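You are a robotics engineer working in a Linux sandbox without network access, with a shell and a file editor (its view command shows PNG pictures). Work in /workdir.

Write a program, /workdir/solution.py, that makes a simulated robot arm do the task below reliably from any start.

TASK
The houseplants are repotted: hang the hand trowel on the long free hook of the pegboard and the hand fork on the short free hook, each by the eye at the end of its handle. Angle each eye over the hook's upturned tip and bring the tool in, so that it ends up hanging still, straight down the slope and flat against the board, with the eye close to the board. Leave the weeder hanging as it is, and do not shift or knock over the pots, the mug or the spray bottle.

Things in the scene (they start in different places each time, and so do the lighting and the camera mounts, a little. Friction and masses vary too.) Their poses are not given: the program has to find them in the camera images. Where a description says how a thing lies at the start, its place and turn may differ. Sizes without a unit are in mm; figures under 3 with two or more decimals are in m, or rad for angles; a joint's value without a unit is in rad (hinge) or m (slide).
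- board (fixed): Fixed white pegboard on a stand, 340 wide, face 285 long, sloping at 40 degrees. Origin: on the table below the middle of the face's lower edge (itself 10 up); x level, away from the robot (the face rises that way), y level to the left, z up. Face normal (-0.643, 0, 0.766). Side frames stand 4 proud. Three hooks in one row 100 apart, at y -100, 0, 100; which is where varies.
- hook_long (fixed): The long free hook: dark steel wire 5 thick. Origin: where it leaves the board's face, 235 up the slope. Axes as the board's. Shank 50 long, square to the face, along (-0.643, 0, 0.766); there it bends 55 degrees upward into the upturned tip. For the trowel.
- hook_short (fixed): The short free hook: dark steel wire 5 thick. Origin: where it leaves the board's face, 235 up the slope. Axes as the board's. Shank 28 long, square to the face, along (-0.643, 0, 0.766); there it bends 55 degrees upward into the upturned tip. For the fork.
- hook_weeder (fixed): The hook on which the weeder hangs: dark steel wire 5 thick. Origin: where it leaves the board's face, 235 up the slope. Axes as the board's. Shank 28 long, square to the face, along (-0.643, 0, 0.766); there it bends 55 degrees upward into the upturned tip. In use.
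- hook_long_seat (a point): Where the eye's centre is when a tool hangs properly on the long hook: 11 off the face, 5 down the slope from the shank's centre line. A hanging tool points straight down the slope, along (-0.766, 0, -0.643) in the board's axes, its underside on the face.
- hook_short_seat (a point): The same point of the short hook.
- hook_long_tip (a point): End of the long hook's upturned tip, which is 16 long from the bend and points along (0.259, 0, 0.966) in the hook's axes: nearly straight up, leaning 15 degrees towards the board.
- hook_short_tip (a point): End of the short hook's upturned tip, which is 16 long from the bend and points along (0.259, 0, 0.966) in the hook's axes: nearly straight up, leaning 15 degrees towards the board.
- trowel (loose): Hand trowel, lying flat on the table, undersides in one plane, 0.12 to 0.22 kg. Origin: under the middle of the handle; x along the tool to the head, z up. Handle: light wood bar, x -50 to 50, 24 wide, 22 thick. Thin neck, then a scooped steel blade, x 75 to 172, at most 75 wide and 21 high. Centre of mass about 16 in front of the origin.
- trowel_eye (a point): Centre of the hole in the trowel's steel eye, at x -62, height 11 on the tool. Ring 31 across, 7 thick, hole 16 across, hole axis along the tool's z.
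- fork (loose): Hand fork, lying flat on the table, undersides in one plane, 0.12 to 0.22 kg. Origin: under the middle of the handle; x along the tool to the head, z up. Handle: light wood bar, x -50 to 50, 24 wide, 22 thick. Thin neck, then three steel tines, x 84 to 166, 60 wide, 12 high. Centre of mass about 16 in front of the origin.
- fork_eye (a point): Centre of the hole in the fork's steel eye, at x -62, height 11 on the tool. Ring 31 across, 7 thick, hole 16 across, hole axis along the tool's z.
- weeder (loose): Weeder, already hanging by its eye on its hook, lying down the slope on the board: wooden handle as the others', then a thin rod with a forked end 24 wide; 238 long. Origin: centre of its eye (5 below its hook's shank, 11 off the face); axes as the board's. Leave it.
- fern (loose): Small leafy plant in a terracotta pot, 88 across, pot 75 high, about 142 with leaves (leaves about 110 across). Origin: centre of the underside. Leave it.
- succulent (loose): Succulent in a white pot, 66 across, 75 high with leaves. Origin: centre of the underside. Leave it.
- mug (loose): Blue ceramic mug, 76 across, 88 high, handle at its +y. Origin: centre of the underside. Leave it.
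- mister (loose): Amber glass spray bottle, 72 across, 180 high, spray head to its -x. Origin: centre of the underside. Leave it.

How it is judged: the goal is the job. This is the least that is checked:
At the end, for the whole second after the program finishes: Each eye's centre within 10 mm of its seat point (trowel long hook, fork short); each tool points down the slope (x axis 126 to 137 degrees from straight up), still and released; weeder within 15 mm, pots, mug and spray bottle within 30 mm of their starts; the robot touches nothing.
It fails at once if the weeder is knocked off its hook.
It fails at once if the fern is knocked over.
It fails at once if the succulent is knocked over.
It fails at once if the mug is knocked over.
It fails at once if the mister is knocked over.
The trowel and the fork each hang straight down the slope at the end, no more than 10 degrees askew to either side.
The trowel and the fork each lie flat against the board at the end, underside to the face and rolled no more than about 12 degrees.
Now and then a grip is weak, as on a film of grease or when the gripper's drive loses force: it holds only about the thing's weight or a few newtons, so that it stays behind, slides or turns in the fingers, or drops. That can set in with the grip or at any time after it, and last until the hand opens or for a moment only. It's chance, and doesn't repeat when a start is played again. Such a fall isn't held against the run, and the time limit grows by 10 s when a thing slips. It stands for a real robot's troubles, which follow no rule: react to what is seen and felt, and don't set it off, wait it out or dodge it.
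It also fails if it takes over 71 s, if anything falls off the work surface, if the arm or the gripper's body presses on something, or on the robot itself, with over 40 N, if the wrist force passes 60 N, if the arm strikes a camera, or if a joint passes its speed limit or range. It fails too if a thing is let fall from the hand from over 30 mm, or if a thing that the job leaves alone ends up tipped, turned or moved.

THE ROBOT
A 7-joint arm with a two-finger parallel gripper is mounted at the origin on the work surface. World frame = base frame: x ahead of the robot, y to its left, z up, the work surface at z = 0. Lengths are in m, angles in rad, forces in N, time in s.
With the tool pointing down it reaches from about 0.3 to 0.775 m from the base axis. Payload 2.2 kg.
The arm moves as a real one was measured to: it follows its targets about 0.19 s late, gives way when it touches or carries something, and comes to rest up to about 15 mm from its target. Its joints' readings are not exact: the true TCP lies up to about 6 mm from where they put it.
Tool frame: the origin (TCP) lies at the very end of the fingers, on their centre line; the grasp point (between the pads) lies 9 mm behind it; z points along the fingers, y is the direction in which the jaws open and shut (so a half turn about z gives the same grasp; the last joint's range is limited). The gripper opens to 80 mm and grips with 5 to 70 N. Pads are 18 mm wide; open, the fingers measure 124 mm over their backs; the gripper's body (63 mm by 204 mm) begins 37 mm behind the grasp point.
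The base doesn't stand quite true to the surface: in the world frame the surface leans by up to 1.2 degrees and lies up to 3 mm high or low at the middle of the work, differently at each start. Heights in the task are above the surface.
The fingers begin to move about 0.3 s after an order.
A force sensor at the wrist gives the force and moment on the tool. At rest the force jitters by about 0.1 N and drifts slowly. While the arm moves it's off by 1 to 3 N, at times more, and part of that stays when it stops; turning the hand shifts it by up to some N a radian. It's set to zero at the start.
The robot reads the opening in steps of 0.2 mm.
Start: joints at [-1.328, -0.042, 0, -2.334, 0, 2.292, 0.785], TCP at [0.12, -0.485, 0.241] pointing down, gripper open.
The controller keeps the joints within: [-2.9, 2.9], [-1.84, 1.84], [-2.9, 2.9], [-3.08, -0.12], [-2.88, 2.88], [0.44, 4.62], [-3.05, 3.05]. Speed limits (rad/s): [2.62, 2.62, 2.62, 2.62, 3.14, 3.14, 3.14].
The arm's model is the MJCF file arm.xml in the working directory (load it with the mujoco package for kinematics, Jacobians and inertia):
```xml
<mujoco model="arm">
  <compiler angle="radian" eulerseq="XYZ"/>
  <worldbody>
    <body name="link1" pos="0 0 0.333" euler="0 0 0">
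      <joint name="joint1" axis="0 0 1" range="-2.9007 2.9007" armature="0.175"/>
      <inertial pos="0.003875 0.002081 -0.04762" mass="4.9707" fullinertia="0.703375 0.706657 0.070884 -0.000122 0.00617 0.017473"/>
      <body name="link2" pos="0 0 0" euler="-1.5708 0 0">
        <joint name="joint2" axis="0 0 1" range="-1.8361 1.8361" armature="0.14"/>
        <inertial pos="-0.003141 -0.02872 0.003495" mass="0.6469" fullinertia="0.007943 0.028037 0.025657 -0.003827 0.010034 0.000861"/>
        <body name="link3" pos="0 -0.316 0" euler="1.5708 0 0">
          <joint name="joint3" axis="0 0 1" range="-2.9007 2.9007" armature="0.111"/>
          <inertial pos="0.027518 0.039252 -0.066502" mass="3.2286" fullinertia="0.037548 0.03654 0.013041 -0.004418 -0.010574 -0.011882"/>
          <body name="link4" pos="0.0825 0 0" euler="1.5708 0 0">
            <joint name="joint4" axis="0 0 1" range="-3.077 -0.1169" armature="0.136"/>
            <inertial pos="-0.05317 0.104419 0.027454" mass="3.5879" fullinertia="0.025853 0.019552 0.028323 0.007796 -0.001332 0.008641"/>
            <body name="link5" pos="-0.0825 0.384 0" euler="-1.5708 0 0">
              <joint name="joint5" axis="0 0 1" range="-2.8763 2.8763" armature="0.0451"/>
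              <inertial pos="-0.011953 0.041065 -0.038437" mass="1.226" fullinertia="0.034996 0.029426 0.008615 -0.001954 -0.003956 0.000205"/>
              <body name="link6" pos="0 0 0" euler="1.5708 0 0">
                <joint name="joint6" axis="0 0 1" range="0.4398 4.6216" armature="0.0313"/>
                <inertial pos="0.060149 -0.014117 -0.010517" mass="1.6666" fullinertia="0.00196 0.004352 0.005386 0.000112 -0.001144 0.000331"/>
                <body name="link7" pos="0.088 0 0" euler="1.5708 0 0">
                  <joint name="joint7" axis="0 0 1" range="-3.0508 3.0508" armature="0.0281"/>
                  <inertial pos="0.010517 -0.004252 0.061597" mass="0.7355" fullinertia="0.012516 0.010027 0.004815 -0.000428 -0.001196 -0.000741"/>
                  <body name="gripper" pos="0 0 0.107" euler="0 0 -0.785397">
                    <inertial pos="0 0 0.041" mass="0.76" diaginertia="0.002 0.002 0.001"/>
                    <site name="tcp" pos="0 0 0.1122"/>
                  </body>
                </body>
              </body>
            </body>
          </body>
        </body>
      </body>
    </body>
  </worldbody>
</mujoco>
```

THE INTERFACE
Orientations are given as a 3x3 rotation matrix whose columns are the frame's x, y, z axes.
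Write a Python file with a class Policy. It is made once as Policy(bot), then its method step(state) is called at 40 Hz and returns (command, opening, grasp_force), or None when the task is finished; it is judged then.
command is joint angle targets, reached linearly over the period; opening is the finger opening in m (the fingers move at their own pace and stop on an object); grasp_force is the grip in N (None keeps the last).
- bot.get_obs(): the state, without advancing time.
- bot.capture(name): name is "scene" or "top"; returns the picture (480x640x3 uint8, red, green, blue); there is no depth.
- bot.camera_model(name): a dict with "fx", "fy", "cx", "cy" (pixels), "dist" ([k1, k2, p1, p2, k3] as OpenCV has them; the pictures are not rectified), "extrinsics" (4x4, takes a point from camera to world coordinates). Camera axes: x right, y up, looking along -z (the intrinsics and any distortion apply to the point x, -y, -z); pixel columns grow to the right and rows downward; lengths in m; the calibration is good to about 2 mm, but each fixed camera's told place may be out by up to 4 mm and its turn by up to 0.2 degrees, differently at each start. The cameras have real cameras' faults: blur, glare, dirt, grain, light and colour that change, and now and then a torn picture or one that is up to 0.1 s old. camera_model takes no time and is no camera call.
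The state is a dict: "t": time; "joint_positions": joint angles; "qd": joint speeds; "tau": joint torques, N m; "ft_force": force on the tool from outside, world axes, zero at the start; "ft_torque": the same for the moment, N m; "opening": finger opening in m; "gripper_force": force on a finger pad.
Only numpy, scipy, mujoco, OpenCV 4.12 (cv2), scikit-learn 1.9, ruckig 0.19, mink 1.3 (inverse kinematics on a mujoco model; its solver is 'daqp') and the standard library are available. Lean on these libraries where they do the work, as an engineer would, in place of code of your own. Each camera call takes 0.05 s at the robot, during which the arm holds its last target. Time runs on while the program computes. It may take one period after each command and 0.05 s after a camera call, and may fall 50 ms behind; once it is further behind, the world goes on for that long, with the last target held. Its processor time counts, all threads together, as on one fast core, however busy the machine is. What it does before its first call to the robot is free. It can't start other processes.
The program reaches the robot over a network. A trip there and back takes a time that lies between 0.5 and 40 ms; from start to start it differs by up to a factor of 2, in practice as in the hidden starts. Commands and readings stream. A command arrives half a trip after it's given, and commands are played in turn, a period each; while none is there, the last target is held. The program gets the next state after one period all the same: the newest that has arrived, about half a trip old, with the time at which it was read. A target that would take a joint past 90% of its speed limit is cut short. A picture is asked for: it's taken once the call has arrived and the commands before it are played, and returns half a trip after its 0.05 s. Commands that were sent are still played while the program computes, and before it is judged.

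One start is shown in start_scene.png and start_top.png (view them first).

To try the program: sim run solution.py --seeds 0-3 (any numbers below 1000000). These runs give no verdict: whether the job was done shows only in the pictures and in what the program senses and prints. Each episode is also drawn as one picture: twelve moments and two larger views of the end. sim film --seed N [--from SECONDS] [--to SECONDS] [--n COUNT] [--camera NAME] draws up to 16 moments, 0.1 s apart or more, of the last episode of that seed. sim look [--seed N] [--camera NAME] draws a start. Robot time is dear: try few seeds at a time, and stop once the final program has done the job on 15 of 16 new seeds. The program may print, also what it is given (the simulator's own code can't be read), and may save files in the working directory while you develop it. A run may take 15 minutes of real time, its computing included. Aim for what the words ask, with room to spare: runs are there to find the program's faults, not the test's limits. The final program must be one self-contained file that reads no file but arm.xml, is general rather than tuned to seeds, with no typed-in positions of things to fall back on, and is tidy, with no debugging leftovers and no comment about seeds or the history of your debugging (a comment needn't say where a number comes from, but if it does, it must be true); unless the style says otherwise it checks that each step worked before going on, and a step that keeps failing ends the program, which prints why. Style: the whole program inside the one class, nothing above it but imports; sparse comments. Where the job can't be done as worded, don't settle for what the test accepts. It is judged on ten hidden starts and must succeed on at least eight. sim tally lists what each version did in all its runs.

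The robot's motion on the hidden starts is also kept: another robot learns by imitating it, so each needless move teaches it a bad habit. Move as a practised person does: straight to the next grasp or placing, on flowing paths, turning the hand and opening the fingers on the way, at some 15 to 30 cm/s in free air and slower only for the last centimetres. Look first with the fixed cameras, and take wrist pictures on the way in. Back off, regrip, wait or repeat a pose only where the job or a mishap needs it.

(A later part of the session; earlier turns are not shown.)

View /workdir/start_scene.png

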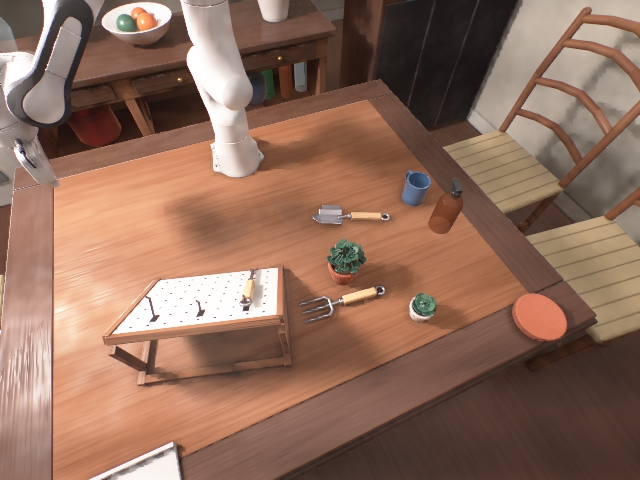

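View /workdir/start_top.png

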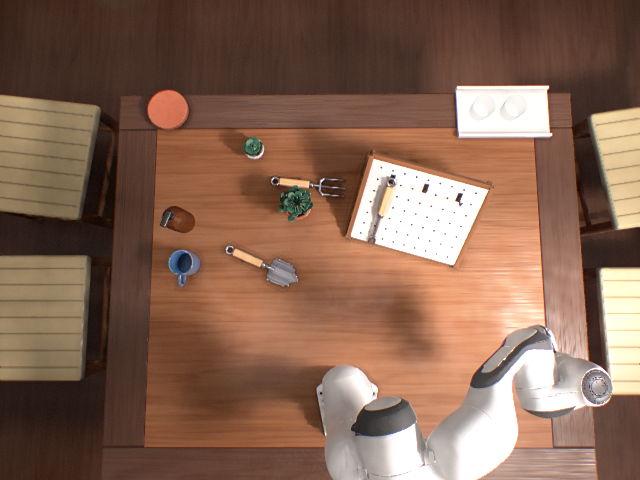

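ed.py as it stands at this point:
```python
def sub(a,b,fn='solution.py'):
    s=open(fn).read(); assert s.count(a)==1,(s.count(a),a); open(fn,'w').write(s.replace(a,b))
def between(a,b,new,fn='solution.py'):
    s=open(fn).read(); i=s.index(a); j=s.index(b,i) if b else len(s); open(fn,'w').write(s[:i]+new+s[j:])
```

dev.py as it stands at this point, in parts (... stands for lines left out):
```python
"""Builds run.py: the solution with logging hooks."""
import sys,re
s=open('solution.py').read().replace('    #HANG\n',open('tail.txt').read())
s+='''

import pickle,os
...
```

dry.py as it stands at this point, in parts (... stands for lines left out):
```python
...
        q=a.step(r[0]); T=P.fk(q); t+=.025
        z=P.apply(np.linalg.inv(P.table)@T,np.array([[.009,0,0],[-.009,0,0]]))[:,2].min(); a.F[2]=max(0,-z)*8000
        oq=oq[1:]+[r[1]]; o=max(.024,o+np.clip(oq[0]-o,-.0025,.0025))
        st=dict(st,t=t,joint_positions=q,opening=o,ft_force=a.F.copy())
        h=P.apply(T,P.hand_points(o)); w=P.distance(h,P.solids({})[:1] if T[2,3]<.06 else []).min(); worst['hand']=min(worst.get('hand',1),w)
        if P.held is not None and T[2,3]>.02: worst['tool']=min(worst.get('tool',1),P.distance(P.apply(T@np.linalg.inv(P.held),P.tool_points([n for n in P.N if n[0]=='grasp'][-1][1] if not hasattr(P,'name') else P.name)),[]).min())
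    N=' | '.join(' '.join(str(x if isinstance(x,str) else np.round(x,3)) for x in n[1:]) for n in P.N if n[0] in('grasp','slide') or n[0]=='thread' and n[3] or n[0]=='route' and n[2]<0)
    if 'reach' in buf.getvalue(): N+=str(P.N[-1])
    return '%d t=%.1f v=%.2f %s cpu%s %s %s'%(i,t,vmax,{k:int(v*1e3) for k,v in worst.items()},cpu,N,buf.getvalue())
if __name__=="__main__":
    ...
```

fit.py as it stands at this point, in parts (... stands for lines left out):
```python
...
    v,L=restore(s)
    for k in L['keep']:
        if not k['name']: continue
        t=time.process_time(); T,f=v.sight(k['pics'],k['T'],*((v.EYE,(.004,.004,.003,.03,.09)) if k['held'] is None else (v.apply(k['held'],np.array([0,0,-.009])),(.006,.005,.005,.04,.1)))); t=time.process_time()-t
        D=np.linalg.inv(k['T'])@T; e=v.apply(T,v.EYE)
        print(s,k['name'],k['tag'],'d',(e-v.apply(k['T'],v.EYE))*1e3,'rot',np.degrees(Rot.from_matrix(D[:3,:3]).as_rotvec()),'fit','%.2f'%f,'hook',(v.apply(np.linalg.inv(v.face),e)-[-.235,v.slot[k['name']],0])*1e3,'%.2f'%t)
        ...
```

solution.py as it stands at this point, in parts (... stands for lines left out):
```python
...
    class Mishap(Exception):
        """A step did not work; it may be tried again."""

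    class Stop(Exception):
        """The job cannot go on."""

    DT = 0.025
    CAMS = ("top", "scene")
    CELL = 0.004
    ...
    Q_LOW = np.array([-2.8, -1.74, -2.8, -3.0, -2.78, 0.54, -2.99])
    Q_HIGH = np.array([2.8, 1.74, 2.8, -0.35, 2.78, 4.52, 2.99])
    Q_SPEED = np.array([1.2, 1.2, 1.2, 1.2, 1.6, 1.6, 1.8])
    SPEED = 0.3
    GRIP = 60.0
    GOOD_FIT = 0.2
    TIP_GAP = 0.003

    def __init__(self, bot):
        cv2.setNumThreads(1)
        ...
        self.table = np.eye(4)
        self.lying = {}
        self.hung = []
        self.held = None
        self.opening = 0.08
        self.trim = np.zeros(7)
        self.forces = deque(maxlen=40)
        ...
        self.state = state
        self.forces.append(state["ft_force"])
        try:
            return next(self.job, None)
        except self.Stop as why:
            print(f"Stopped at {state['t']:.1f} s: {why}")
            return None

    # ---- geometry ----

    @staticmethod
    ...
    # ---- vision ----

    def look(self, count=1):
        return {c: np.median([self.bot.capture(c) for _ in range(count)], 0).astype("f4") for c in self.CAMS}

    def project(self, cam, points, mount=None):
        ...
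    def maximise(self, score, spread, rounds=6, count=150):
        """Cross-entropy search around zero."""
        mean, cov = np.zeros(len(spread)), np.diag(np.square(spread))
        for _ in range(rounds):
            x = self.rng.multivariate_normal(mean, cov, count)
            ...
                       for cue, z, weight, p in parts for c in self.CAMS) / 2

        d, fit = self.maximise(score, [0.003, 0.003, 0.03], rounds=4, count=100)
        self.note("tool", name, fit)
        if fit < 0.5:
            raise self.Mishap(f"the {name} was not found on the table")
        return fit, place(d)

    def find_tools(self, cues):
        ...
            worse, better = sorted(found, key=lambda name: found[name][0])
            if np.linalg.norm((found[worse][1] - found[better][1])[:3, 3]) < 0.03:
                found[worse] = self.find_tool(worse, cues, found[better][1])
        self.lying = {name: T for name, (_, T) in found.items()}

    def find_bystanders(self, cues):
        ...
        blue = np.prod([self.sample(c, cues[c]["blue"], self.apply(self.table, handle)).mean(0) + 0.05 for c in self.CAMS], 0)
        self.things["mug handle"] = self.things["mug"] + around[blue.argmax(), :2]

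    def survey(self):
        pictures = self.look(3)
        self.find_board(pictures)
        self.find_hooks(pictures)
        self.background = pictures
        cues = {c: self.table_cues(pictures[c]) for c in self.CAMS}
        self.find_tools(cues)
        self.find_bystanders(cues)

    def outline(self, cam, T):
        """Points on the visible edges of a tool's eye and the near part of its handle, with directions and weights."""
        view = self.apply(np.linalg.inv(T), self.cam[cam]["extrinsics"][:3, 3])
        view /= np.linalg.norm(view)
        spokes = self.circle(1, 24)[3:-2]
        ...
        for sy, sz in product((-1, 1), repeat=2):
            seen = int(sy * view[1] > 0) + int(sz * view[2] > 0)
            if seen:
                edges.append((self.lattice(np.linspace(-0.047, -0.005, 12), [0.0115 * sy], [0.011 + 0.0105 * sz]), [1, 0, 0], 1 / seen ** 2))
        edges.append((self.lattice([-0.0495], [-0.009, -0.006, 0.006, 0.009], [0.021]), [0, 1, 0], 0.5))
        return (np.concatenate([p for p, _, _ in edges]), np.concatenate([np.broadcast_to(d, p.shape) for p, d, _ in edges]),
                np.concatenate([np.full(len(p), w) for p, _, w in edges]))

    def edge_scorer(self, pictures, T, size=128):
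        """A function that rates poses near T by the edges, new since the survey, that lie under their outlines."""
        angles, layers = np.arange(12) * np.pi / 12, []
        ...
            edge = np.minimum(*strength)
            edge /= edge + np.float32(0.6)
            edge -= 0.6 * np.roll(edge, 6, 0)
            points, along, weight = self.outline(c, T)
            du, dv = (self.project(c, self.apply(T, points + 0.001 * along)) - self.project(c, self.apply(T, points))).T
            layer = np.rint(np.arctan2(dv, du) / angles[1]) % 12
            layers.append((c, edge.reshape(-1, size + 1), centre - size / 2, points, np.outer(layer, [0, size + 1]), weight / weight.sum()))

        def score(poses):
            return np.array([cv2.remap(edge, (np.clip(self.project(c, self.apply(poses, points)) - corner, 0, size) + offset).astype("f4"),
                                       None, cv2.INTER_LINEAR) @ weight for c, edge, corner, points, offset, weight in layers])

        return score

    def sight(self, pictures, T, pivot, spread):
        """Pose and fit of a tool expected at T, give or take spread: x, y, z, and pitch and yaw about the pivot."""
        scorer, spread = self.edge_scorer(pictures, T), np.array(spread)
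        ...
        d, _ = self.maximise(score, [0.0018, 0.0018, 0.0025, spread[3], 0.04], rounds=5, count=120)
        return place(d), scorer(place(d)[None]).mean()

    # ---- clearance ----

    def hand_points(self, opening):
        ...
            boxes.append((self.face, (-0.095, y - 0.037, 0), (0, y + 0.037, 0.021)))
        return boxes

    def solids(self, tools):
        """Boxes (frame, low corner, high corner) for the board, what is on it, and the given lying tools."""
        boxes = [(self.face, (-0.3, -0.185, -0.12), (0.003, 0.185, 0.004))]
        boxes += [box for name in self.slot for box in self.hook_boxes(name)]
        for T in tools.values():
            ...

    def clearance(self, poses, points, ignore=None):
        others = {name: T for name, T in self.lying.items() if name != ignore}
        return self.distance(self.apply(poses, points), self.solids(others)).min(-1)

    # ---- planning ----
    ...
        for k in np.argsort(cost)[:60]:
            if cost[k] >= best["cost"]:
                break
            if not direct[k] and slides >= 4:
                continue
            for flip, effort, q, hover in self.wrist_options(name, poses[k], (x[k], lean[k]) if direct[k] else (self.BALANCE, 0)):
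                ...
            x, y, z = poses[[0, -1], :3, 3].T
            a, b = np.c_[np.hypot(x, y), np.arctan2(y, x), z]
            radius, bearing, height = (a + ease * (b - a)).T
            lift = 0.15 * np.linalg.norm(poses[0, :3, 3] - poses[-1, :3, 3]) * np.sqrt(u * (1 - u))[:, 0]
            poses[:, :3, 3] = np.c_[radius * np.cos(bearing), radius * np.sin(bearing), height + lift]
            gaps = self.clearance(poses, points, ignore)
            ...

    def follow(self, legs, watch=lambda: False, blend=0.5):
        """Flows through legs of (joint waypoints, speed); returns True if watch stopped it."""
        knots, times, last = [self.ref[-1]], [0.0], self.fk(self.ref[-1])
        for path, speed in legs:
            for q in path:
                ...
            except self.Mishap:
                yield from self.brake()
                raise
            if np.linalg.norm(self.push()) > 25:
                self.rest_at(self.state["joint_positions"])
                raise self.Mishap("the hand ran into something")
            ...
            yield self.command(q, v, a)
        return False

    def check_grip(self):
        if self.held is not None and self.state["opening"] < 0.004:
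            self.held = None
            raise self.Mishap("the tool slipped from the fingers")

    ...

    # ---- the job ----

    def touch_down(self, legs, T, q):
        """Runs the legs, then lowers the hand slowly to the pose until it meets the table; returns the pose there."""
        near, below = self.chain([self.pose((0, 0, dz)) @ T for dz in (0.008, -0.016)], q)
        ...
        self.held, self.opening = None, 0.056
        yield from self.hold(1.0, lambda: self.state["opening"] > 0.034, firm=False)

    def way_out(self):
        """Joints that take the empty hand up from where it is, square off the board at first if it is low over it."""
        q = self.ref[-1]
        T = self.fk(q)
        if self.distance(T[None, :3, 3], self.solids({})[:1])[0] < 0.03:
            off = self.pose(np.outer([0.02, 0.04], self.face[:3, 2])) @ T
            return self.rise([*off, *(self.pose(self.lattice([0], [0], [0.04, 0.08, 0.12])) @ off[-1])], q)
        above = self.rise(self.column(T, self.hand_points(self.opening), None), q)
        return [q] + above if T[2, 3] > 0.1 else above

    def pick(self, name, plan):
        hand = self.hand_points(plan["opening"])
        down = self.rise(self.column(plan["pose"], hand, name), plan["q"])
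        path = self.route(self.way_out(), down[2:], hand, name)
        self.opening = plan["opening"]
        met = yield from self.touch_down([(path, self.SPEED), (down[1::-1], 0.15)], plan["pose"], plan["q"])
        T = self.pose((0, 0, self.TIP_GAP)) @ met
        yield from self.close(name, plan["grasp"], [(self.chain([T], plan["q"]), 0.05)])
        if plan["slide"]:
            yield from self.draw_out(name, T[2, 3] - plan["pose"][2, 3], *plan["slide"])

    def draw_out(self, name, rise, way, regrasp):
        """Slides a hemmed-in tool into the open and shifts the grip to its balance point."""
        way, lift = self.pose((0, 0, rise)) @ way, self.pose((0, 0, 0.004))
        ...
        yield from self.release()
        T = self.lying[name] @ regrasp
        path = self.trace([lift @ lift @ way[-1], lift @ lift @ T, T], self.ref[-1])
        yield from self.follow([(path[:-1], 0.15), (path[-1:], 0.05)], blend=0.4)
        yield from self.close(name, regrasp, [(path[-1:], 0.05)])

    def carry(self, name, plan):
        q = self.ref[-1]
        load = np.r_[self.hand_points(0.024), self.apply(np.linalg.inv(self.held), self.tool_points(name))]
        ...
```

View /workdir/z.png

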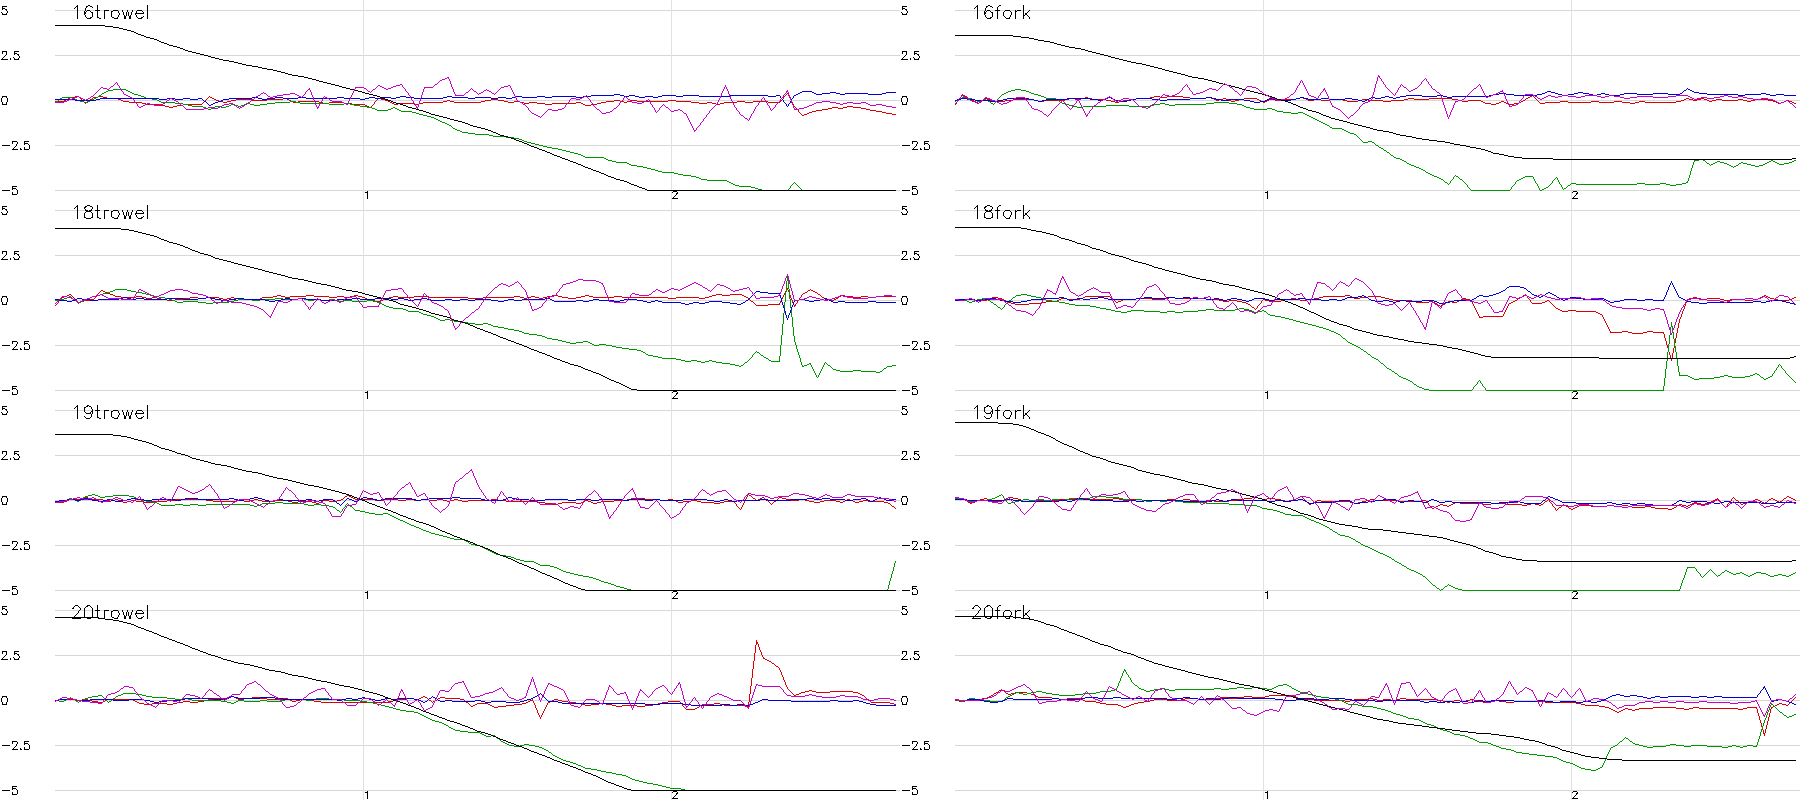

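```bash
cd /workdir; cat > e2.py <<'E'
from ed import *
sub('def outline(self, cam, T):\n        """Points on the visible edges of a tool\'s eye and the near part of its handle,','def outline(self, cam, T, end):\n        """Points on the visible edges of a tool\'s eye and of its handle up to x = end,')
sub('np.linspace(-0.047, -0.005, 12)','np.linspace(-0.047, end, 13)')
sub('def edge_scorer(self, pictures, T, size=128):','def edge_scorer(self, pictures, T, end, size=128):')
sub('self.outline(c, T)','self.outline(c, T, end)')
between('    def sight(','    # ---- clearance','''    def sight(self, pictures, T, pivot, end, spread):
        """Pose and fit of a tool expected at T, give or take spread: x, y, z, and pitch and yaw about the pivot."""
        scorer, spread = self.edge_scorer(pictures, T, end), np.array(spread)

        def place(base, centre, d):
            return base @ self.pose(d[..., :3] + centre, d[..., [3, 3, 4]] * [0, 1, 1]) @ self.pose(-centre)

        def doubt(d):
            return 0.004 * np.square(d / spread).sum(1)

        steps = np.array([0.003, 0.003, 0.003, 1, 0.06])
        grid = self.lattice(*[np.arange(-n, n + 1) for n in np.rint(2 * spread / steps)]) * steps
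        start = grid[(scorer(place(T, pivot, grid)) - doubt(grid)).argmax()]
        rough = place(T, pivot, start)
        d = self.maximise(lambda d: scorer(place(rough, self.EYE, d)) - doubt(d * [0.5, 0.5, 0.5, 1, 1] + start * [0, 0, 0, 0, 1]),
                          [0.0018, 0.0018, 0.0025, spread[3], 0.04], rounds=5, count=120)[0]
        T = place(rough, self.EYE, d)
        return T, scorer(T[None])[0]

    def find_on_board(self, pictures):
        """Pose and fit of a loose tool that rests on the board, its head perhaps on the table."""
        eyes = self.lattice(np.arange(-0.26, -0.03, 0.0035), np.arange(-0.17, 0.17, 0.0035), [0.011])
        for name in self.hung + ["weeder"]:
            eyes = eyes[np.abs(eyes[:, 1] - self.slot[name]) > 0.02]
        best = (-np.inf,)
        for yaw in np.radians(np.arange(-84, 85, 12)):
            poses = self.face @ self.pose(eyes, (0, 0, yaw))
            in_table = np.linalg.inv(self.table) @ poses
            lying, propped = -in_table[:, 2, 0], (in_table[:, 2, 3] - 0.011) / 0.232
            pitch = np.arcsin(np.minimum(propped, lying)) - np.arcsin(lying)
            poses = poses @ self.pose(r=np.outer(pitch, [0, 1, 0])) @ self.pose(-self.EYE)
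            middle = self.face @ self.pose((-0.13, 0, 0.011), (0, 0, yaw)) @ self.pose(-self.EYE / 2)
            fits = self.edge_scorer(pictures, middle, 0.047, size=256)(poses)
            best = max(best, (fits.max(), yaw, poses[fits.argmax()]))
        return self.sight(pictures, best[2], self.EYE, 0.047, (0.003, 0.003, 0.004, 0.12, 0.09))

''')
sub('''            return np.array([cv2.remap(edge, (np.clip(self.project(c, self.apply(poses, points)) - corner, 0, size) + offset).astype("f4"),
                                       None, cv2.INTER_LINEAR) @ weight for c, edge, corner, points, offset, weight in layers])''',
'''            total = 0
            for c, edge, corner, points, offset, weight in layers:
                uv = np.clip(self.project(c, self.apply(poses, points)) - corner, 0, size) + offset
                total += cv2.remap(edge, uv.astype("f4"), None, cv2.INTER_LINEAR) @ weight
            return total / len(layers)''')
between('        self.note("tool", name, fit)','        return fit, place(d)','        self.note("tool", name, fit)\n')
sub('        self.lying = {name: T for name, (_, T) in found.items()}','        return found')
between('    def survey','    def outline','''    def survey(self):
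        pictures = self.background = self.look(3)
        self.find_board(pictures)
        self.find_hooks(pictures)
        cues = {c: self.table_cues(pictures[c]) for c in self.CAMS}
        for name, (fit, T) in self.find_tools(cues).items():
            if fit < 0.6:
                raise self.Mishap(f"the {name} was not found")
            self.lying[name] = T
        self.find_bystanders(cues)

''')
sub('''    def solids(self, tools):''','''    def solids(self, tools, sink=0.0):''')
sub('(0.003, 0.185, 0.004))]','(0.003, 0.185, 0.004 - sink))]')
sub('''        return self.distance(self.apply(poses, points), self.solids(others)).min(-1)''','''        sink = 0.02 if ignore and self.on_board(ignore) else 0.0
        return self.distance(self.apply(poses, points), self.solids(others, sink)).min(-1)

    def on_board(self, name):
        return self.apply(np.linalg.inv(self.table) @ self.lying[name], self.EYE)[2] > 0.025''')
sub('if not direct[k] and slides >= 4:','if not direct[k] and (slides >= 4 or self.on_board(name)):')
sub('''            lift = 0.15 * np.linalg.norm(poses[0, :3, 3] - poses[-1, :3, 3]) * np.sqrt(u * (1 - u))[:, 0]''',
'''            bow = u ** (2 if i == 0 and z[0] > 0.22 else 0.5) * np.sqrt(1 - u)
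            lift = 0.15 * np.linalg.norm(poses[0, :3, 3] - poses[-1, :3, 3]) * bow[:, 0]''')
sub('SPEED = 0.3\n','SPEED = 0.28\n')
sub('''        knots, times, last = [self.ref[-1]], [0.0], self.fk(self.ref[-1])''','''        knots, times, last, trim = [self.ref[-1]], [0.0], self.fk(self.ref[-1]), self.trim''')
between('            if np.linalg.norm(self.push()) > 25','    def check_grip','''            crash = np.linalg.norm(self.push()) > 25
            if crash or watch():
                self.rest_at(self.state["joint_positions"])
                if crash:
                    self.trim = trim
                    raise self.Mishap("the hand ran into something")
                return True
            yield self.command(q, v, a)
        return False

''')
between('    def touch_down','    def way_out','''    def touch_down(self, legs, T, q, must_touch):
        """Runs the legs, then lowers the hand slowly until the fingertips meet the surface; returns the pose to grip at."""
        near, below = self.chain([self.pose((0, 0, dz)) @ T for dz in (0.008, -0.016 if must_touch else -0.007)], q)

        def touched():
            return self.tcp()[2, 3] < T[2, 3] + 0.01 and self.push()[2] > 3.5

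        if not (yield from self.follow(legs + [([near], 0.08), ([below], 0.025)], touched)) and must_touch:
            raise self.Mishap("the table was not felt")
        self.note("touch", (self.tcp() - T)[:3, 3] * 1e3)
        return self.pose((0, 0, self.tcp()[2, 3] + self.TIP_GAP - T[2, 3])) @ T

    def close(self, name, grasp, q):
        """Closes on the tool while settling at q; grips afresh if the grip is felt to be weak."""
        def shut():
            widths.append(self.state["opening"])
            return len(widths) == 4 and widths[-1] < 0.04 and np.ptp(widths) < 0.0005

        for _ in range(2):
            self.opening, widths = 0.0, deque(maxlen=4)
            yield from self.follow([([q], 0.05)], blend=0.2)
            yield from self.hold(1.5, shut, firm=False)
            self.note("closed", self.state["opening"] * 1e3, self.state["gripper_force"])
            if not 0.006 < self.state["opening"] < 0.036:
                break
            if self.state["gripper_force"] > 0.3 * self.GRIP:
                self.held, self.picked_at = grasp, q
                return
            yield from self.release()
            yield from self.wait_open()
        raise self.Mishap(f"the fingers got no hold of the {name}")

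    def release(self):
        self.held, self.opening = None, max(0.056, self.state["opening"])
        yield from self.hold(self.DT, firm=False)

    def wait_open(self):
        yield from self.hold(1.2, lambda: self.state["opening"] > 0.036, firm=False)
        if self.state["opening"] <= 0.036:
            raise self.Mishap("the fingers did not open")

''')
between('    def pick(self','    def draw_out','''    def pick(self, name, plan):
        hand = self.hand_points(plan["opening"])
        down = self.rise(self.column(plan["pose"], hand, name), plan["q"])
        path = self.route(self.way_out(), down[2:] or down[-1:], hand, name)
        yield from self.wait_open()
        self.opening = plan["opening"]
        T = yield from self.touch_down([(path, self.SPEED), (down[1::-1], 0.15)], plan["pose"], plan["q"], not self.on_board(name))
        yield from self.close(name, plan["grasp"], self.chain([T], plan["q"])[0])
        if plan["slide"]:
            yield from self.draw_out(name, T[2, 3] - plan["pose"][2, 3], *plan["slide"])

''')
sub('''        yield from self.follow([(path[:-1], 0.15), (path[-1:], 0.05)], blend=0.4)
        yield from self.close(name, regrasp, [(path[-1:], 0.05)])''','''        yield from self.wait_open()
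        yield from self.follow([(path[:-1], 0.15), (path[-1:], 0.05)], blend=0.4)
        yield from self.close(name, regrasp, path[-1])''')
between('    def carry(self','    #HANG','''    def load_points(self, name):
        return np.r_[self.hand_points(0.024), self.apply(np.linalg.inv(self.held), self.tool_points(name))]

    def upward(self, T, heights):
        return self.pose(np.outer(heights, [0, 0, 1])) @ T

    def carry(self, name, plan):
        q, load = self.ref[-1], self.load_points(name)
        up = self.rise(self.column(self.fk(q), load, name), q)
        down = self.rise(self.upward(self.thread[name][0] @ self.held, [0, 0.02, 0.045, 0.07]), plan["hover"])
        path = self.route(up[2:] or up[-1:], down, load, name)
        yield from self.follow([(up[:2], 0.15), (path[:-1], self.SPEED), (path[-1:], 0.12)])

''')
sub('*(self.pose(self.lattice([0], [0], [0.04, 0.08, 0.12])) @ off[-1])]','*self.upward(off[-1], [0.04, 0.08, 0.12])]')
s=open('solution.py').read().replace('    #HANG\n','''    def see_held(self, name):
        """Measures how the tool sits in the fingers and returns its pose."""
        yield from self.hold(0.15, firm=False)
        for _ in range(2):
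            pictures = self.look()
            self.state = self.bot.get_obs()
            self.check_grip()
            tcp = self.tcp()
            expected, pads = tcp @ np.linalg.inv(self.held), self.apply(self.held, np.array([0, 0, -0.009]))
            self.keep("held", name, pictures, expected)
            # A handle caught askew holds the jaws apart.
            askew = np.clip(0.02 + (self.state["opening"] - 0.0236) / 0.012, 0.02, 0.13)
            end = max(pads[0] - 0.014, -0.02)
            T, fit = self.sight(pictures, expected, pads, end, (0.006, 0.005, 0.005, 0.04, askew))
            if fit < 0.26 or np.linalg.norm(self.apply(T - expected, self.EYE)) > 0.011 + 0.15 * askew:
                for turned in expected @ self.pose(pads, np.outer(np.radians(np.arange(-50, 51, 10)), [0, 1, 0])) @ self.pose(-pads):
                    other, other_fit = self.sight(pictures, turned, pads, end, (0.012, 0.004, 0.006, 0.07, min(askew, 0.04)))
                    if other_fit - 0.02 > fit:
                        T, fit = other, other_fit - 0.02
            self.note("seen", name, fit, self.apply(T - expected, self.EYE) * 1e3, self.at_hook(name, T)[0] * 1e3, np.degrees(self.at_hook(name, T)[1]))
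            if fit > self.GOOD_FIT:
                self.held = np.linalg.inv(T) @ tcp
                return T
        raise self.Mishap(f"the {name}'s eye cannot be seen near the fingers")

    def at_hook(self, name, T):
        """The eye's place relative to the hook's foot, and the tool's turn from hanging straight."""
        local = np.linalg.inv(self.face) @ T
        return self.apply(local, self.EYE) - [self.HOOK_X, self.slot[name], 0], Rotation.from_matrix(local[:3, :3]).as_rotvec()

    def seated(self, name, T, askew):
        eye, turn = self.at_hook(name, T)
        return np.hypot(eye[0] - 0.003, eye[1]) < 0.009 and eye[2] < 0.018 and np.abs(turn).max() < np.radians(askew)

    def threaded(self, name, T):
        bend = np.array([0, 0, self.SHANK[name]])
        wire = np.r_[np.linspace(0 * bend, bend, 20), np.linspace(bend, bend + 0.006 * self.TIP, 4)]
        return np.linalg.norm(wire - self.at_hook(name, T)[0], axis=1).min() < 0.0095

    def hang(self, name):
        """Looks, then goes on from wherever the eye is: over the tip, down the wire, or back above the hook."""
        stations = self.thread[name]
        eyes = self.apply(stations, self.EYE[None])[:, 0]
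        for _ in range(7):
            T = yield from self.see_held(name)
            if self.seated(name, T, 4.5):
                yield from self.release()
                self.hung.append(name)
                del self.lying[name]
                return
            poses, eye, q, limit = stations @ self.held, self.apply(T, self.EYE), self.ref[-1], 5.5
            if self.distance(self.apply(poses, self.hand_points(0.024)[:-8]), self.solids({})).min() < 0.002:
                raise self.Mishap(f"the {name} has turned too far in the fingers")
            if self.threaded(name, T):
                nearest = 2 + np.linalg.norm(eyes[2:] - eye, axis=1).argmin()
                legs = [(self.trace(poses[nearest:], q), 0.04)]
            elif np.linalg.norm(eye - eyes[0]) < 0.028 and eye[2] > eyes[1, 2]:
                near = self.trace(poses[int(np.linalg.norm((eye - eyes[0])[:2]) < 0.01):2], q)
                over = self.trace(poses[2:3], near[-1])
                legs = [(near, 0.05), (over, 0.035), (self.trace(poses[3:], over[-1]), 0.06)]
            else:
                clear = self.pose(max(self.at_hook(name, stations[0])[0][2] - self.at_hook(name, T)[0][2], 0) * self.face[:3, 2])
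                legs, limit = [(self.trace([clear @ self.fk(q), poses[0]], q), 0.08)], 12
            if (yield from self.follow(legs, lambda: np.linalg.norm(self.push()) > limit, blend=0.3)):
                self.note("blocked", self.push())
        raise self.Mishap(f"the {name}'s eye would not go over its hook")

    def hanging(self, name, pictures, end):
        seat = self.on_hook(name, (0.005, 0, 0.011), self.SLOPE)
        T, fit = self.sight(pictures, seat, self.EYE, end, (0.004, 0.004, 0.003, 0.03, 0.12))
        self.keep("hung", name, pictures, seat)
        self.note("hung", name, fit, self.at_hook(name, T)[0] * 1e3, np.degrees(self.at_hook(name, T)[1]))
        return fit > self.GOOD_FIT and self.seated(name, T, 8.5)

    def finish(self):
        path = self.way_out()[:3]
        yield from self.wait_open()
        yield from self.follow([(path, 0.2)])
        yield from self.hold(0.1)
        pictures = self.look()
        self.hung = [name for name in self.hung if self.hanging(name, pictures, 0.02)]
        if len(self.hung) < 2:
            raise self.Mishap("a tool is not hanging straight on its hook")

    def put_down(self, name):
        """Lets go of a tool that is on its hook; lays any other back where it was picked up."""
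        q, load = self.ref[-1], self.load_points(name)
        if not self.threaded(name, self.fk(q) @ np.linalg.inv(self.held)):
            up = self.rise(self.upward(self.fk(q), np.linspace(0, max(0.3 - self.fk(q)[2, 3], 0), 6)), q)
            down = self.rise(self.column(self.fk(self.picked_at), load, name), self.picked_at)
            path = self.route(up[-1:], down[-1:], load, name)
            yield from self.follow([(up + path, self.SPEED), (down[::-1], 0.12), ([self.picked_at], 0.04)])
        yield from self.release()

    def look_again(self):
        """Swings the arm out of the cameras' way and finds the tools that are not known to hang."""
        yield from self.release()
        x, y = self.tcp()[:2, 3]
        bearing = np.arctan2(y, x) - 1.0 if y > 0.2 else -1.3
        aside = self.ik(self.pose(r=(0, 0, bearing)) @ self.pose((0.42, 0, 0.3), (np.pi, 0, 0)))
        aside[6] = self.ref[-1][6]
        self.lying = {}
        path = self.route(self.way_out(), [aside], self.hand_points(self.opening), None)
        yield from self.wait_open()
        yield from self.follow([(path, self.SPEED)])
        pictures = self.look(3)
        self.hung += [name for name in ("trowel", "fork") if name not in self.hung and self.hanging(name, pictures, 0.047)]
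        for name, (fit, T) in self.find_tools({c: self.table_cues(pictures[c]) for c in self.CAMS}).items():
            if fit < 0.85:
                leaning, edge_fit = self.find_on_board(pictures)
                self.note("board", name, fit, edge_fit, self.at_hook(name, leaning)[0] * 1e3, np.degrees(self.at_hook(name, leaning)[1]))
                if edge_fit > 0.26:
                    T = leaning
                elif fit < 0.6:
                    raise self.Mishap(f"the {name} cannot be found")
            self.lying[name] = T

    def run(self):
        name, surveyed = None, False
        for attempt in range(self.TRIES):
            try:
                if not surveyed:
                    self.survey()
                    surveyed = True
                else:
                    if self.held is not None:
                        yield from self.put_down(name)
                    yield from self.look_again()
                    if not self.lying:
                        break
                while self.lying:
                    name, plan = self.plan_pick()
                    yield from self.pick(name, plan)
                    if not self.threaded(name, self.lying[name]):
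                        yield from self.carry(name, plan)
                    yield from self.hang(name)
                yield from self.finish()
                break
            except self.Mishap as why:
                print(f"{self.state['t']:.1f} s: {why}")
        else:
            print(f"Giving up after {self.TRIES} tries.")
            return
        print("Both tools are hanging.")
''').replace("for attempt in range","for _ in range")
open('solution.py','w').write(s)
sub('''    class Stop(Exception):
        """The job cannot go on."""

''','')
between('        try:\n            return next(self.job','    # ---- geometry','        return next(self.job, None)\n\n')
sub('    GOOD_FIT = 0.2\n','    GOOD_FIT = 0.2\n    TRIES = 5\n')
sub('        self.held = None\n        self.opening = 0.08','        self.held = self.picked_at = None\n        self.opening = 0.08')
sub("s=open('solution.py').read().replace('    #HANG\\n',open('tail.txt').read())","s=open('solution.py').read()",'dev.py')
sub("ft_force=a.F.copy())","ft_force=a.F.copy(),gripper_force=60)",'dry.py')
sub("if 'reach' in buf.getvalue(): N+=str(P.N[-1])","N+=str([n[1:] for n in P.N if n[0]=='blocked'])",'dry.py')
sub("*((v.EYE,(.004,.004,.003,.03,.09))","*((v.EYE,.02,(.004,.004,.003,.03,.12))",'fit.py');sub("np.array([0,0,-.009])),(","np.array([0,0,-.009])),max(-.02,k['held'][0,3]-.014),(",'fit.py')
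E
python e2.py; export OMP_NUM_THREADS=1; python dry.py | grep . | sed 's/Both tools are hanging./OK/' | cut -c1-220
```

```text
0 t=23.4 v=0.66 {'hand': 39, 'tool': 28} cpu[0.94, 0.05] trowel 0.016 0.0 0.0 0.0 0.0 0.0 0.041 | fork 0.016 0.0 0.0 0.0 0.0 0.0 0.047[] OK
1 t=31.6 v=0.69 {'hand': 12, 'tool': 53} cpu[1.31, 0.05, 0.33, 0.04] fork -0.04 0.0 0.008 -10.0 6.032 6.432 0.024 | trowel -0.04 0.0 0.0 20.0 6.865 7.296 0.02[] OK
2 t=22.9 v=0.69 {'hand': 12, 'tool': 22} cpu[0.94, 0.15, 0.04] trowel -0.004 0.0 0.0 0.0 0.872 0.872 0.022 | fork 0.044 0.0 -0.016 0.0 4.511 4.511 0.016[] OK
3 t=24.0 v=0.61 {'hand': 19, 'tool': 25} cpu[1.22, 0.29] trowel 0.006 0.0 0.0 0.0 0.409 0.409 0.023 | fork 0.044 12.0 -0.008 -20.0 6.514 6.528 0.02[] OK
4 t=23.4 v=0.64 {'hand': 18, 'tool': 29} cpu[1.02, 0.23] fork 0.016 0.0 0.0 0.0 0.0 0.0 0.037 | trowel 0.016 24.0 0.016 20.0 6.892 6.892 0.02[] OK
5 t=32.2 v=0.54 {'hand': 24, 'tool': 25} cpu[1.24, 0.3, 0.03] trowel -0.062 0.0 0.0 -30.0 6.304 7.304 0.028 | fork -0.062 0.0 0.0 -15.0 6.042 6.937 0.037[] OK
6 t=23.6 v=0.62 {'hand': 23, 'tool': 20} cpu[0.9, 0.04, 0.12] fork 0.036 0.0 0.0 0.0 0.705 0.705 0.024 | trowel -0.012 0.0 -0.008 0.0 1.6 1.6 0.025[] OK
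7 t=22.6 v=0.82 {'hand': 16, 'tool': 44} cpu[0.84, 0.19] fork 0.016 0.0 -0.016 0.0 1.333 1.333 0.027 | trowel 0.036 0.0 0.016 0.0 2.919 2.919 0.019[] OK
8 t=27.0 v=0.67 {'hand': 23, 'tool': 23} cpu[1.16, 0.04, 0.28] fork 0.016 0.0 0.0 0.0 0.0 0.0 0.026 | trowel -0.062 0.0 0.0 30.0 6.304 7.759 0.028[] OK
9 t=23.7 v=0.67 {'hand': 17, 'tool': 29} cpu[1.3, 0.3, 0.04] trowel 0.044 0.0 0.0 0.0 1.535 1.535 0.02 | fork -0.012 0.0 -0.008 20.0 5.313 5.313 0.022[] OK
10 t=27.7 v=0.67 {'hand': 20, 'tool': 18} cpu[0.89, 0.27] fork 0.016 0.0 0.0 0.0 0.0 0.0 0.07 | trowel -0.062 0.0 0.0 -15.0 6.042 6.75 0.034[] OK
11 t=32.9 v=0.68 {'hand': 11, 'tool': 53} cpu[1.24, 0.19, 0.03] trowel -0.062 -15.0 0.0 -15.0 6.336 7.226 0.024 | fork 0.056 36.0 0.008 20.0 11.442 12.842 0.013[] OK
12 t=29.3 v=0.63 {'hand': 22, 'tool': 25} cpu[1.04, 0.05, 0.32, 0.03] fork -0.004 0.0 0.0 20.0 4.319 4.319 0.023 | trowel -0.04 -45.0 0.0 0.0 5.345 6.99 0.027[] OK
13 t=22.6 v=0.63 {'hand': 19, 'tool': 3} cpu[0.94, 0.04, 0.1] fork 0.016 0.0 0.0 0.0 0.0 0.0 0.066 | trowel -0.004 0.0 0.0 0.0 0.667 0.667 0.031[] OK
14 t=25.1 v=0.58 {'hand': 17, 'tool': 7} cpu[0.97, 0.05, 0.12, 0.03] fork 0.044 0.0 0.0 0.0 0.933 0.933 0.026 | trowel -0.012 0.0 0.0 0.0 0.933 0.933 0.027[] OK
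15 t=22.3 v=0.63 {'hand': 23, 'tool': 21} cpu[0.89, 0.1, 0.03] fork 0.016 0.0 0.0 0.0 0.0 0.0 0.05 | trowel -0.012 0.0 0.016 0.0 2.287 2.287 0.024[] OK
16 t=25.3 v=0.60 {'hand': 19, 'tool': 23} cpu[0.92, 0.04, 0.03, 0.13] fork 0.016 0.0 0.0 0.0 0.0 0.0 0.04 | trowel 0.044 12.0 0.0 0.0 2.019 2.019 0.021[] OK
17 t=27.7 v=0.83 {'hand': 4, 'tool': 17} cpu[1.27, 0.04, 0.24] fork 0.006 0.0 0.0 10.0 4.927 4.927 0.015 | trowel 0.056 36.0 0.016 20.0 16.211 17.411 0.008[] OK
18 t=24.4 v=0.69 {'hand': 21, 'tool': 37} cpu[0.79, 0.03, 0.08, 0.04] fork -0.012 0.0 0.0 0.0 0.933 0.933 0.027 | trowel 0.044 24.0 0.0 0.0 2.356 2.356 0.024[] OK
19 t=29.5 v=0.58 {'hand': 24, 'tool': 42} cpu[1.58, 0.28, 0.03] trowel -0.04 -30.0 0.0 0.0 5.084 6.084 0.026 | fork -0.062 0.0 0.0 15.0 6.042 6.866 0.042[] OK
20 t=26.6 v=0.65 {'hand': 18, 'tool': 19} cpu[1.13, 0.05, 0.27] fork 0.044 24.0 -0.016 0.0 3.821 3.821 0.023 | trowel -0.062 -15.0 0.0 30.0 6.77 7.799 0.022[] OK
21 t=23.5 v=0.73 {'hand': 26, 'tool': 22} cpu[0.93, 0.03, 0.1, 0.03] trowel 0.016 0.0 0.0 0.0 0.0 0.0 0.027 | fork 0.016 0.0 0.0 0.0 0.0 0.0 0.046[] OK
22 t=23.5 v=0.68 {'hand': 22, 'tool': 26} cpu[0.97, 0.03, 0.09, 0.03] trowel 0.016 0.0 0.0 0.0 0.0 0.0 0.034 | fork 0.016 0.0 0.0 0.0 0.072 0.072 0.023[] OK
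23 t=22.6 v=0.69 {'hand': 9, 'tool': 9} cpu[1.16, 0.37, 0.05] fork 0.016 0.0 0.0 0.0 0.0 0.0 0.028 | trowel 0.044 24.0 0.016 20.0 12.59 12.59 0.012[] OK
24 t=23.9 v=0.59 {'hand': 38, 'tool': 23} cpu[0.97, 0.1] trowel 0.016 0.0 0.0 0.0 0.0 0.0 0.047 | fork 0.016 0.0 0.0 0.0 0.0 0.0 0.1[] OK
25 t=25.0 v=0.67 {'hand': 30, 'tool': 15} cpu[0.77, 0.07] fork 0.016 0.0 0.0 0.0 0.203 0.203 0.022 | trowel 0.026 0.0 0.0 0.0 0.333 0.333 0.031[] OK
26 t=24.0 v=0.63 {'hand': 22, 'tool': 30} cpu[0.95, 0.04, 0.12, 0.04] fork -0.012 0.0 0.0 0.0 0.933 0.933 0.027 | trowel 0.044 12.0 0.0 0.0 1.631 1.663 0.026[] OK
27 t=25.3 v=0.82 {'hand': 17, 'tool': 21} cpu[1.19, 0.05, 0.1, 0.06] trowel 0.036 12.0 0.0 0.0 1.367 1.367 0.025 | fork 0.044 12.0 0.0 0.0 1.855 1.855 0.022[] OK
28 t=23.5 v=0.66 {'hand': 22, 'tool': 22} cpu[0.9, 0.03, 0.11] trowel 0.016 0.0 0.0 0.0 0.0 0.0 0.064 | fork -0.012 0.0 -0.008 0.0 1.752 1.752 0.023[] OK
29 t=28.4 v=0.58 {'hand': 26, 'tool': 33} cpu[1.08, 0.3, 0.03] trowel 0.016 0.0 0.0 0.0 0.0 0.0 0.051 | fork -0.04 0.0 0.0 0.0 4.56 5.56 0.028[] OK
30 t=23.2 v=0.76 {'hand': 21, 'tool': 25} cpu[1.1, 0.04, 0.1, 0.04] trowel 0.044 12.0 0.0 0.0 1.631 1.631 0.025 | fork -0.012 0.0 -0.016 10.0 4.096 4.096 0.023[] OK
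31 t=23.8 v=0.64 {'hand': 22, 'tool': 17} cpu[0.87, 0.04, 0.11, 0.03] fork 0.026 0.0 0.0 0.0 0.333 0.333 0.027 | trowel 0.006 0.0 0.0 0.0 0.333 0.333 0.029[] OK
32 t=23.1 v=0.69 {'hand': 33, 'tool': 12} cpu[0.91, 0.1, 0.03] trowel 0.016 0.0 0.0 0.0 0.0 0.0 0.039 | fork 0.016 0.0 0.0 0.0 0.0 0.0 0.1[] OK
33 t=24.4 v=0.62 {'hand': 24, 'tool': 18} cpu[1.03, 0.03, 0.1, 0.03] fork 0.016 0.0 0.0 0.0 0.0 0.0 0.068 | trowel 0.026 0.0 0.0 0.0 0.333 0.333 0.026[] OK
34 t=22.0 v=0.71 {'hand': 32, 'tool': 18} cpu[0.84, 0.09, 0.03] trowel 0.016 0.0 0.0 0.0 0.0 0.0 0.056 | fork 0.016 0.0 0.0 0.0 0.0 0.0 0.041[] OK
35 t=24.2 v=0.61 {'hand': 15, 'tool': 11} cpu[0.87, 0.03, 0.09, 0.03] fork 0.016 0.0 0.0 0.0 0.0 0.0 0.025 | trowel 0.006 0.0 0.0 0.0 0.333 0.333 0.027[] OK
36 t=23.0 v=0.70 {'hand': 17, 'tool': 23} cpu[0.92, 0.12, 0.04] fork 0.016 0.0 0.0 0.0 0.0 0.0 0.1 | trowel -0.012 0.0 0.0 0.0 1.521 1.521 0.02[] OK
37 t=21.9 v=0.71 {'hand': 38, 'tool': 21} cpu[0.76, 0.1] trowel 0.016 0.0 0.0 0.0 0.0 0.0 0.056 | fork 0.016 0.0 0.0 0.0 0.0 0.0 0.074[] OK
38 t=22.4 v=0.67 {'hand': 5, 'tool': 9} cpu[0.98, 0.03, 0.1] trowel 4.328 3 | trowel 0.016 0.0 0.0 0.0 0.0 0.0 0.034 | fork 0.016 0.0 0.0 0.0 0.0 0.0 0.058[] OK
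39 t=24.0 v=0.59 {'hand': 27, 'tool': 17} cpu[0.94, 0.04, 0.12] trowel 0.016 0.0 0.0 0.0 0.0 0.0 0.052 | fork -0.012 0.0 0.0 0.0 0.933 0.933 0.028[] OK
```

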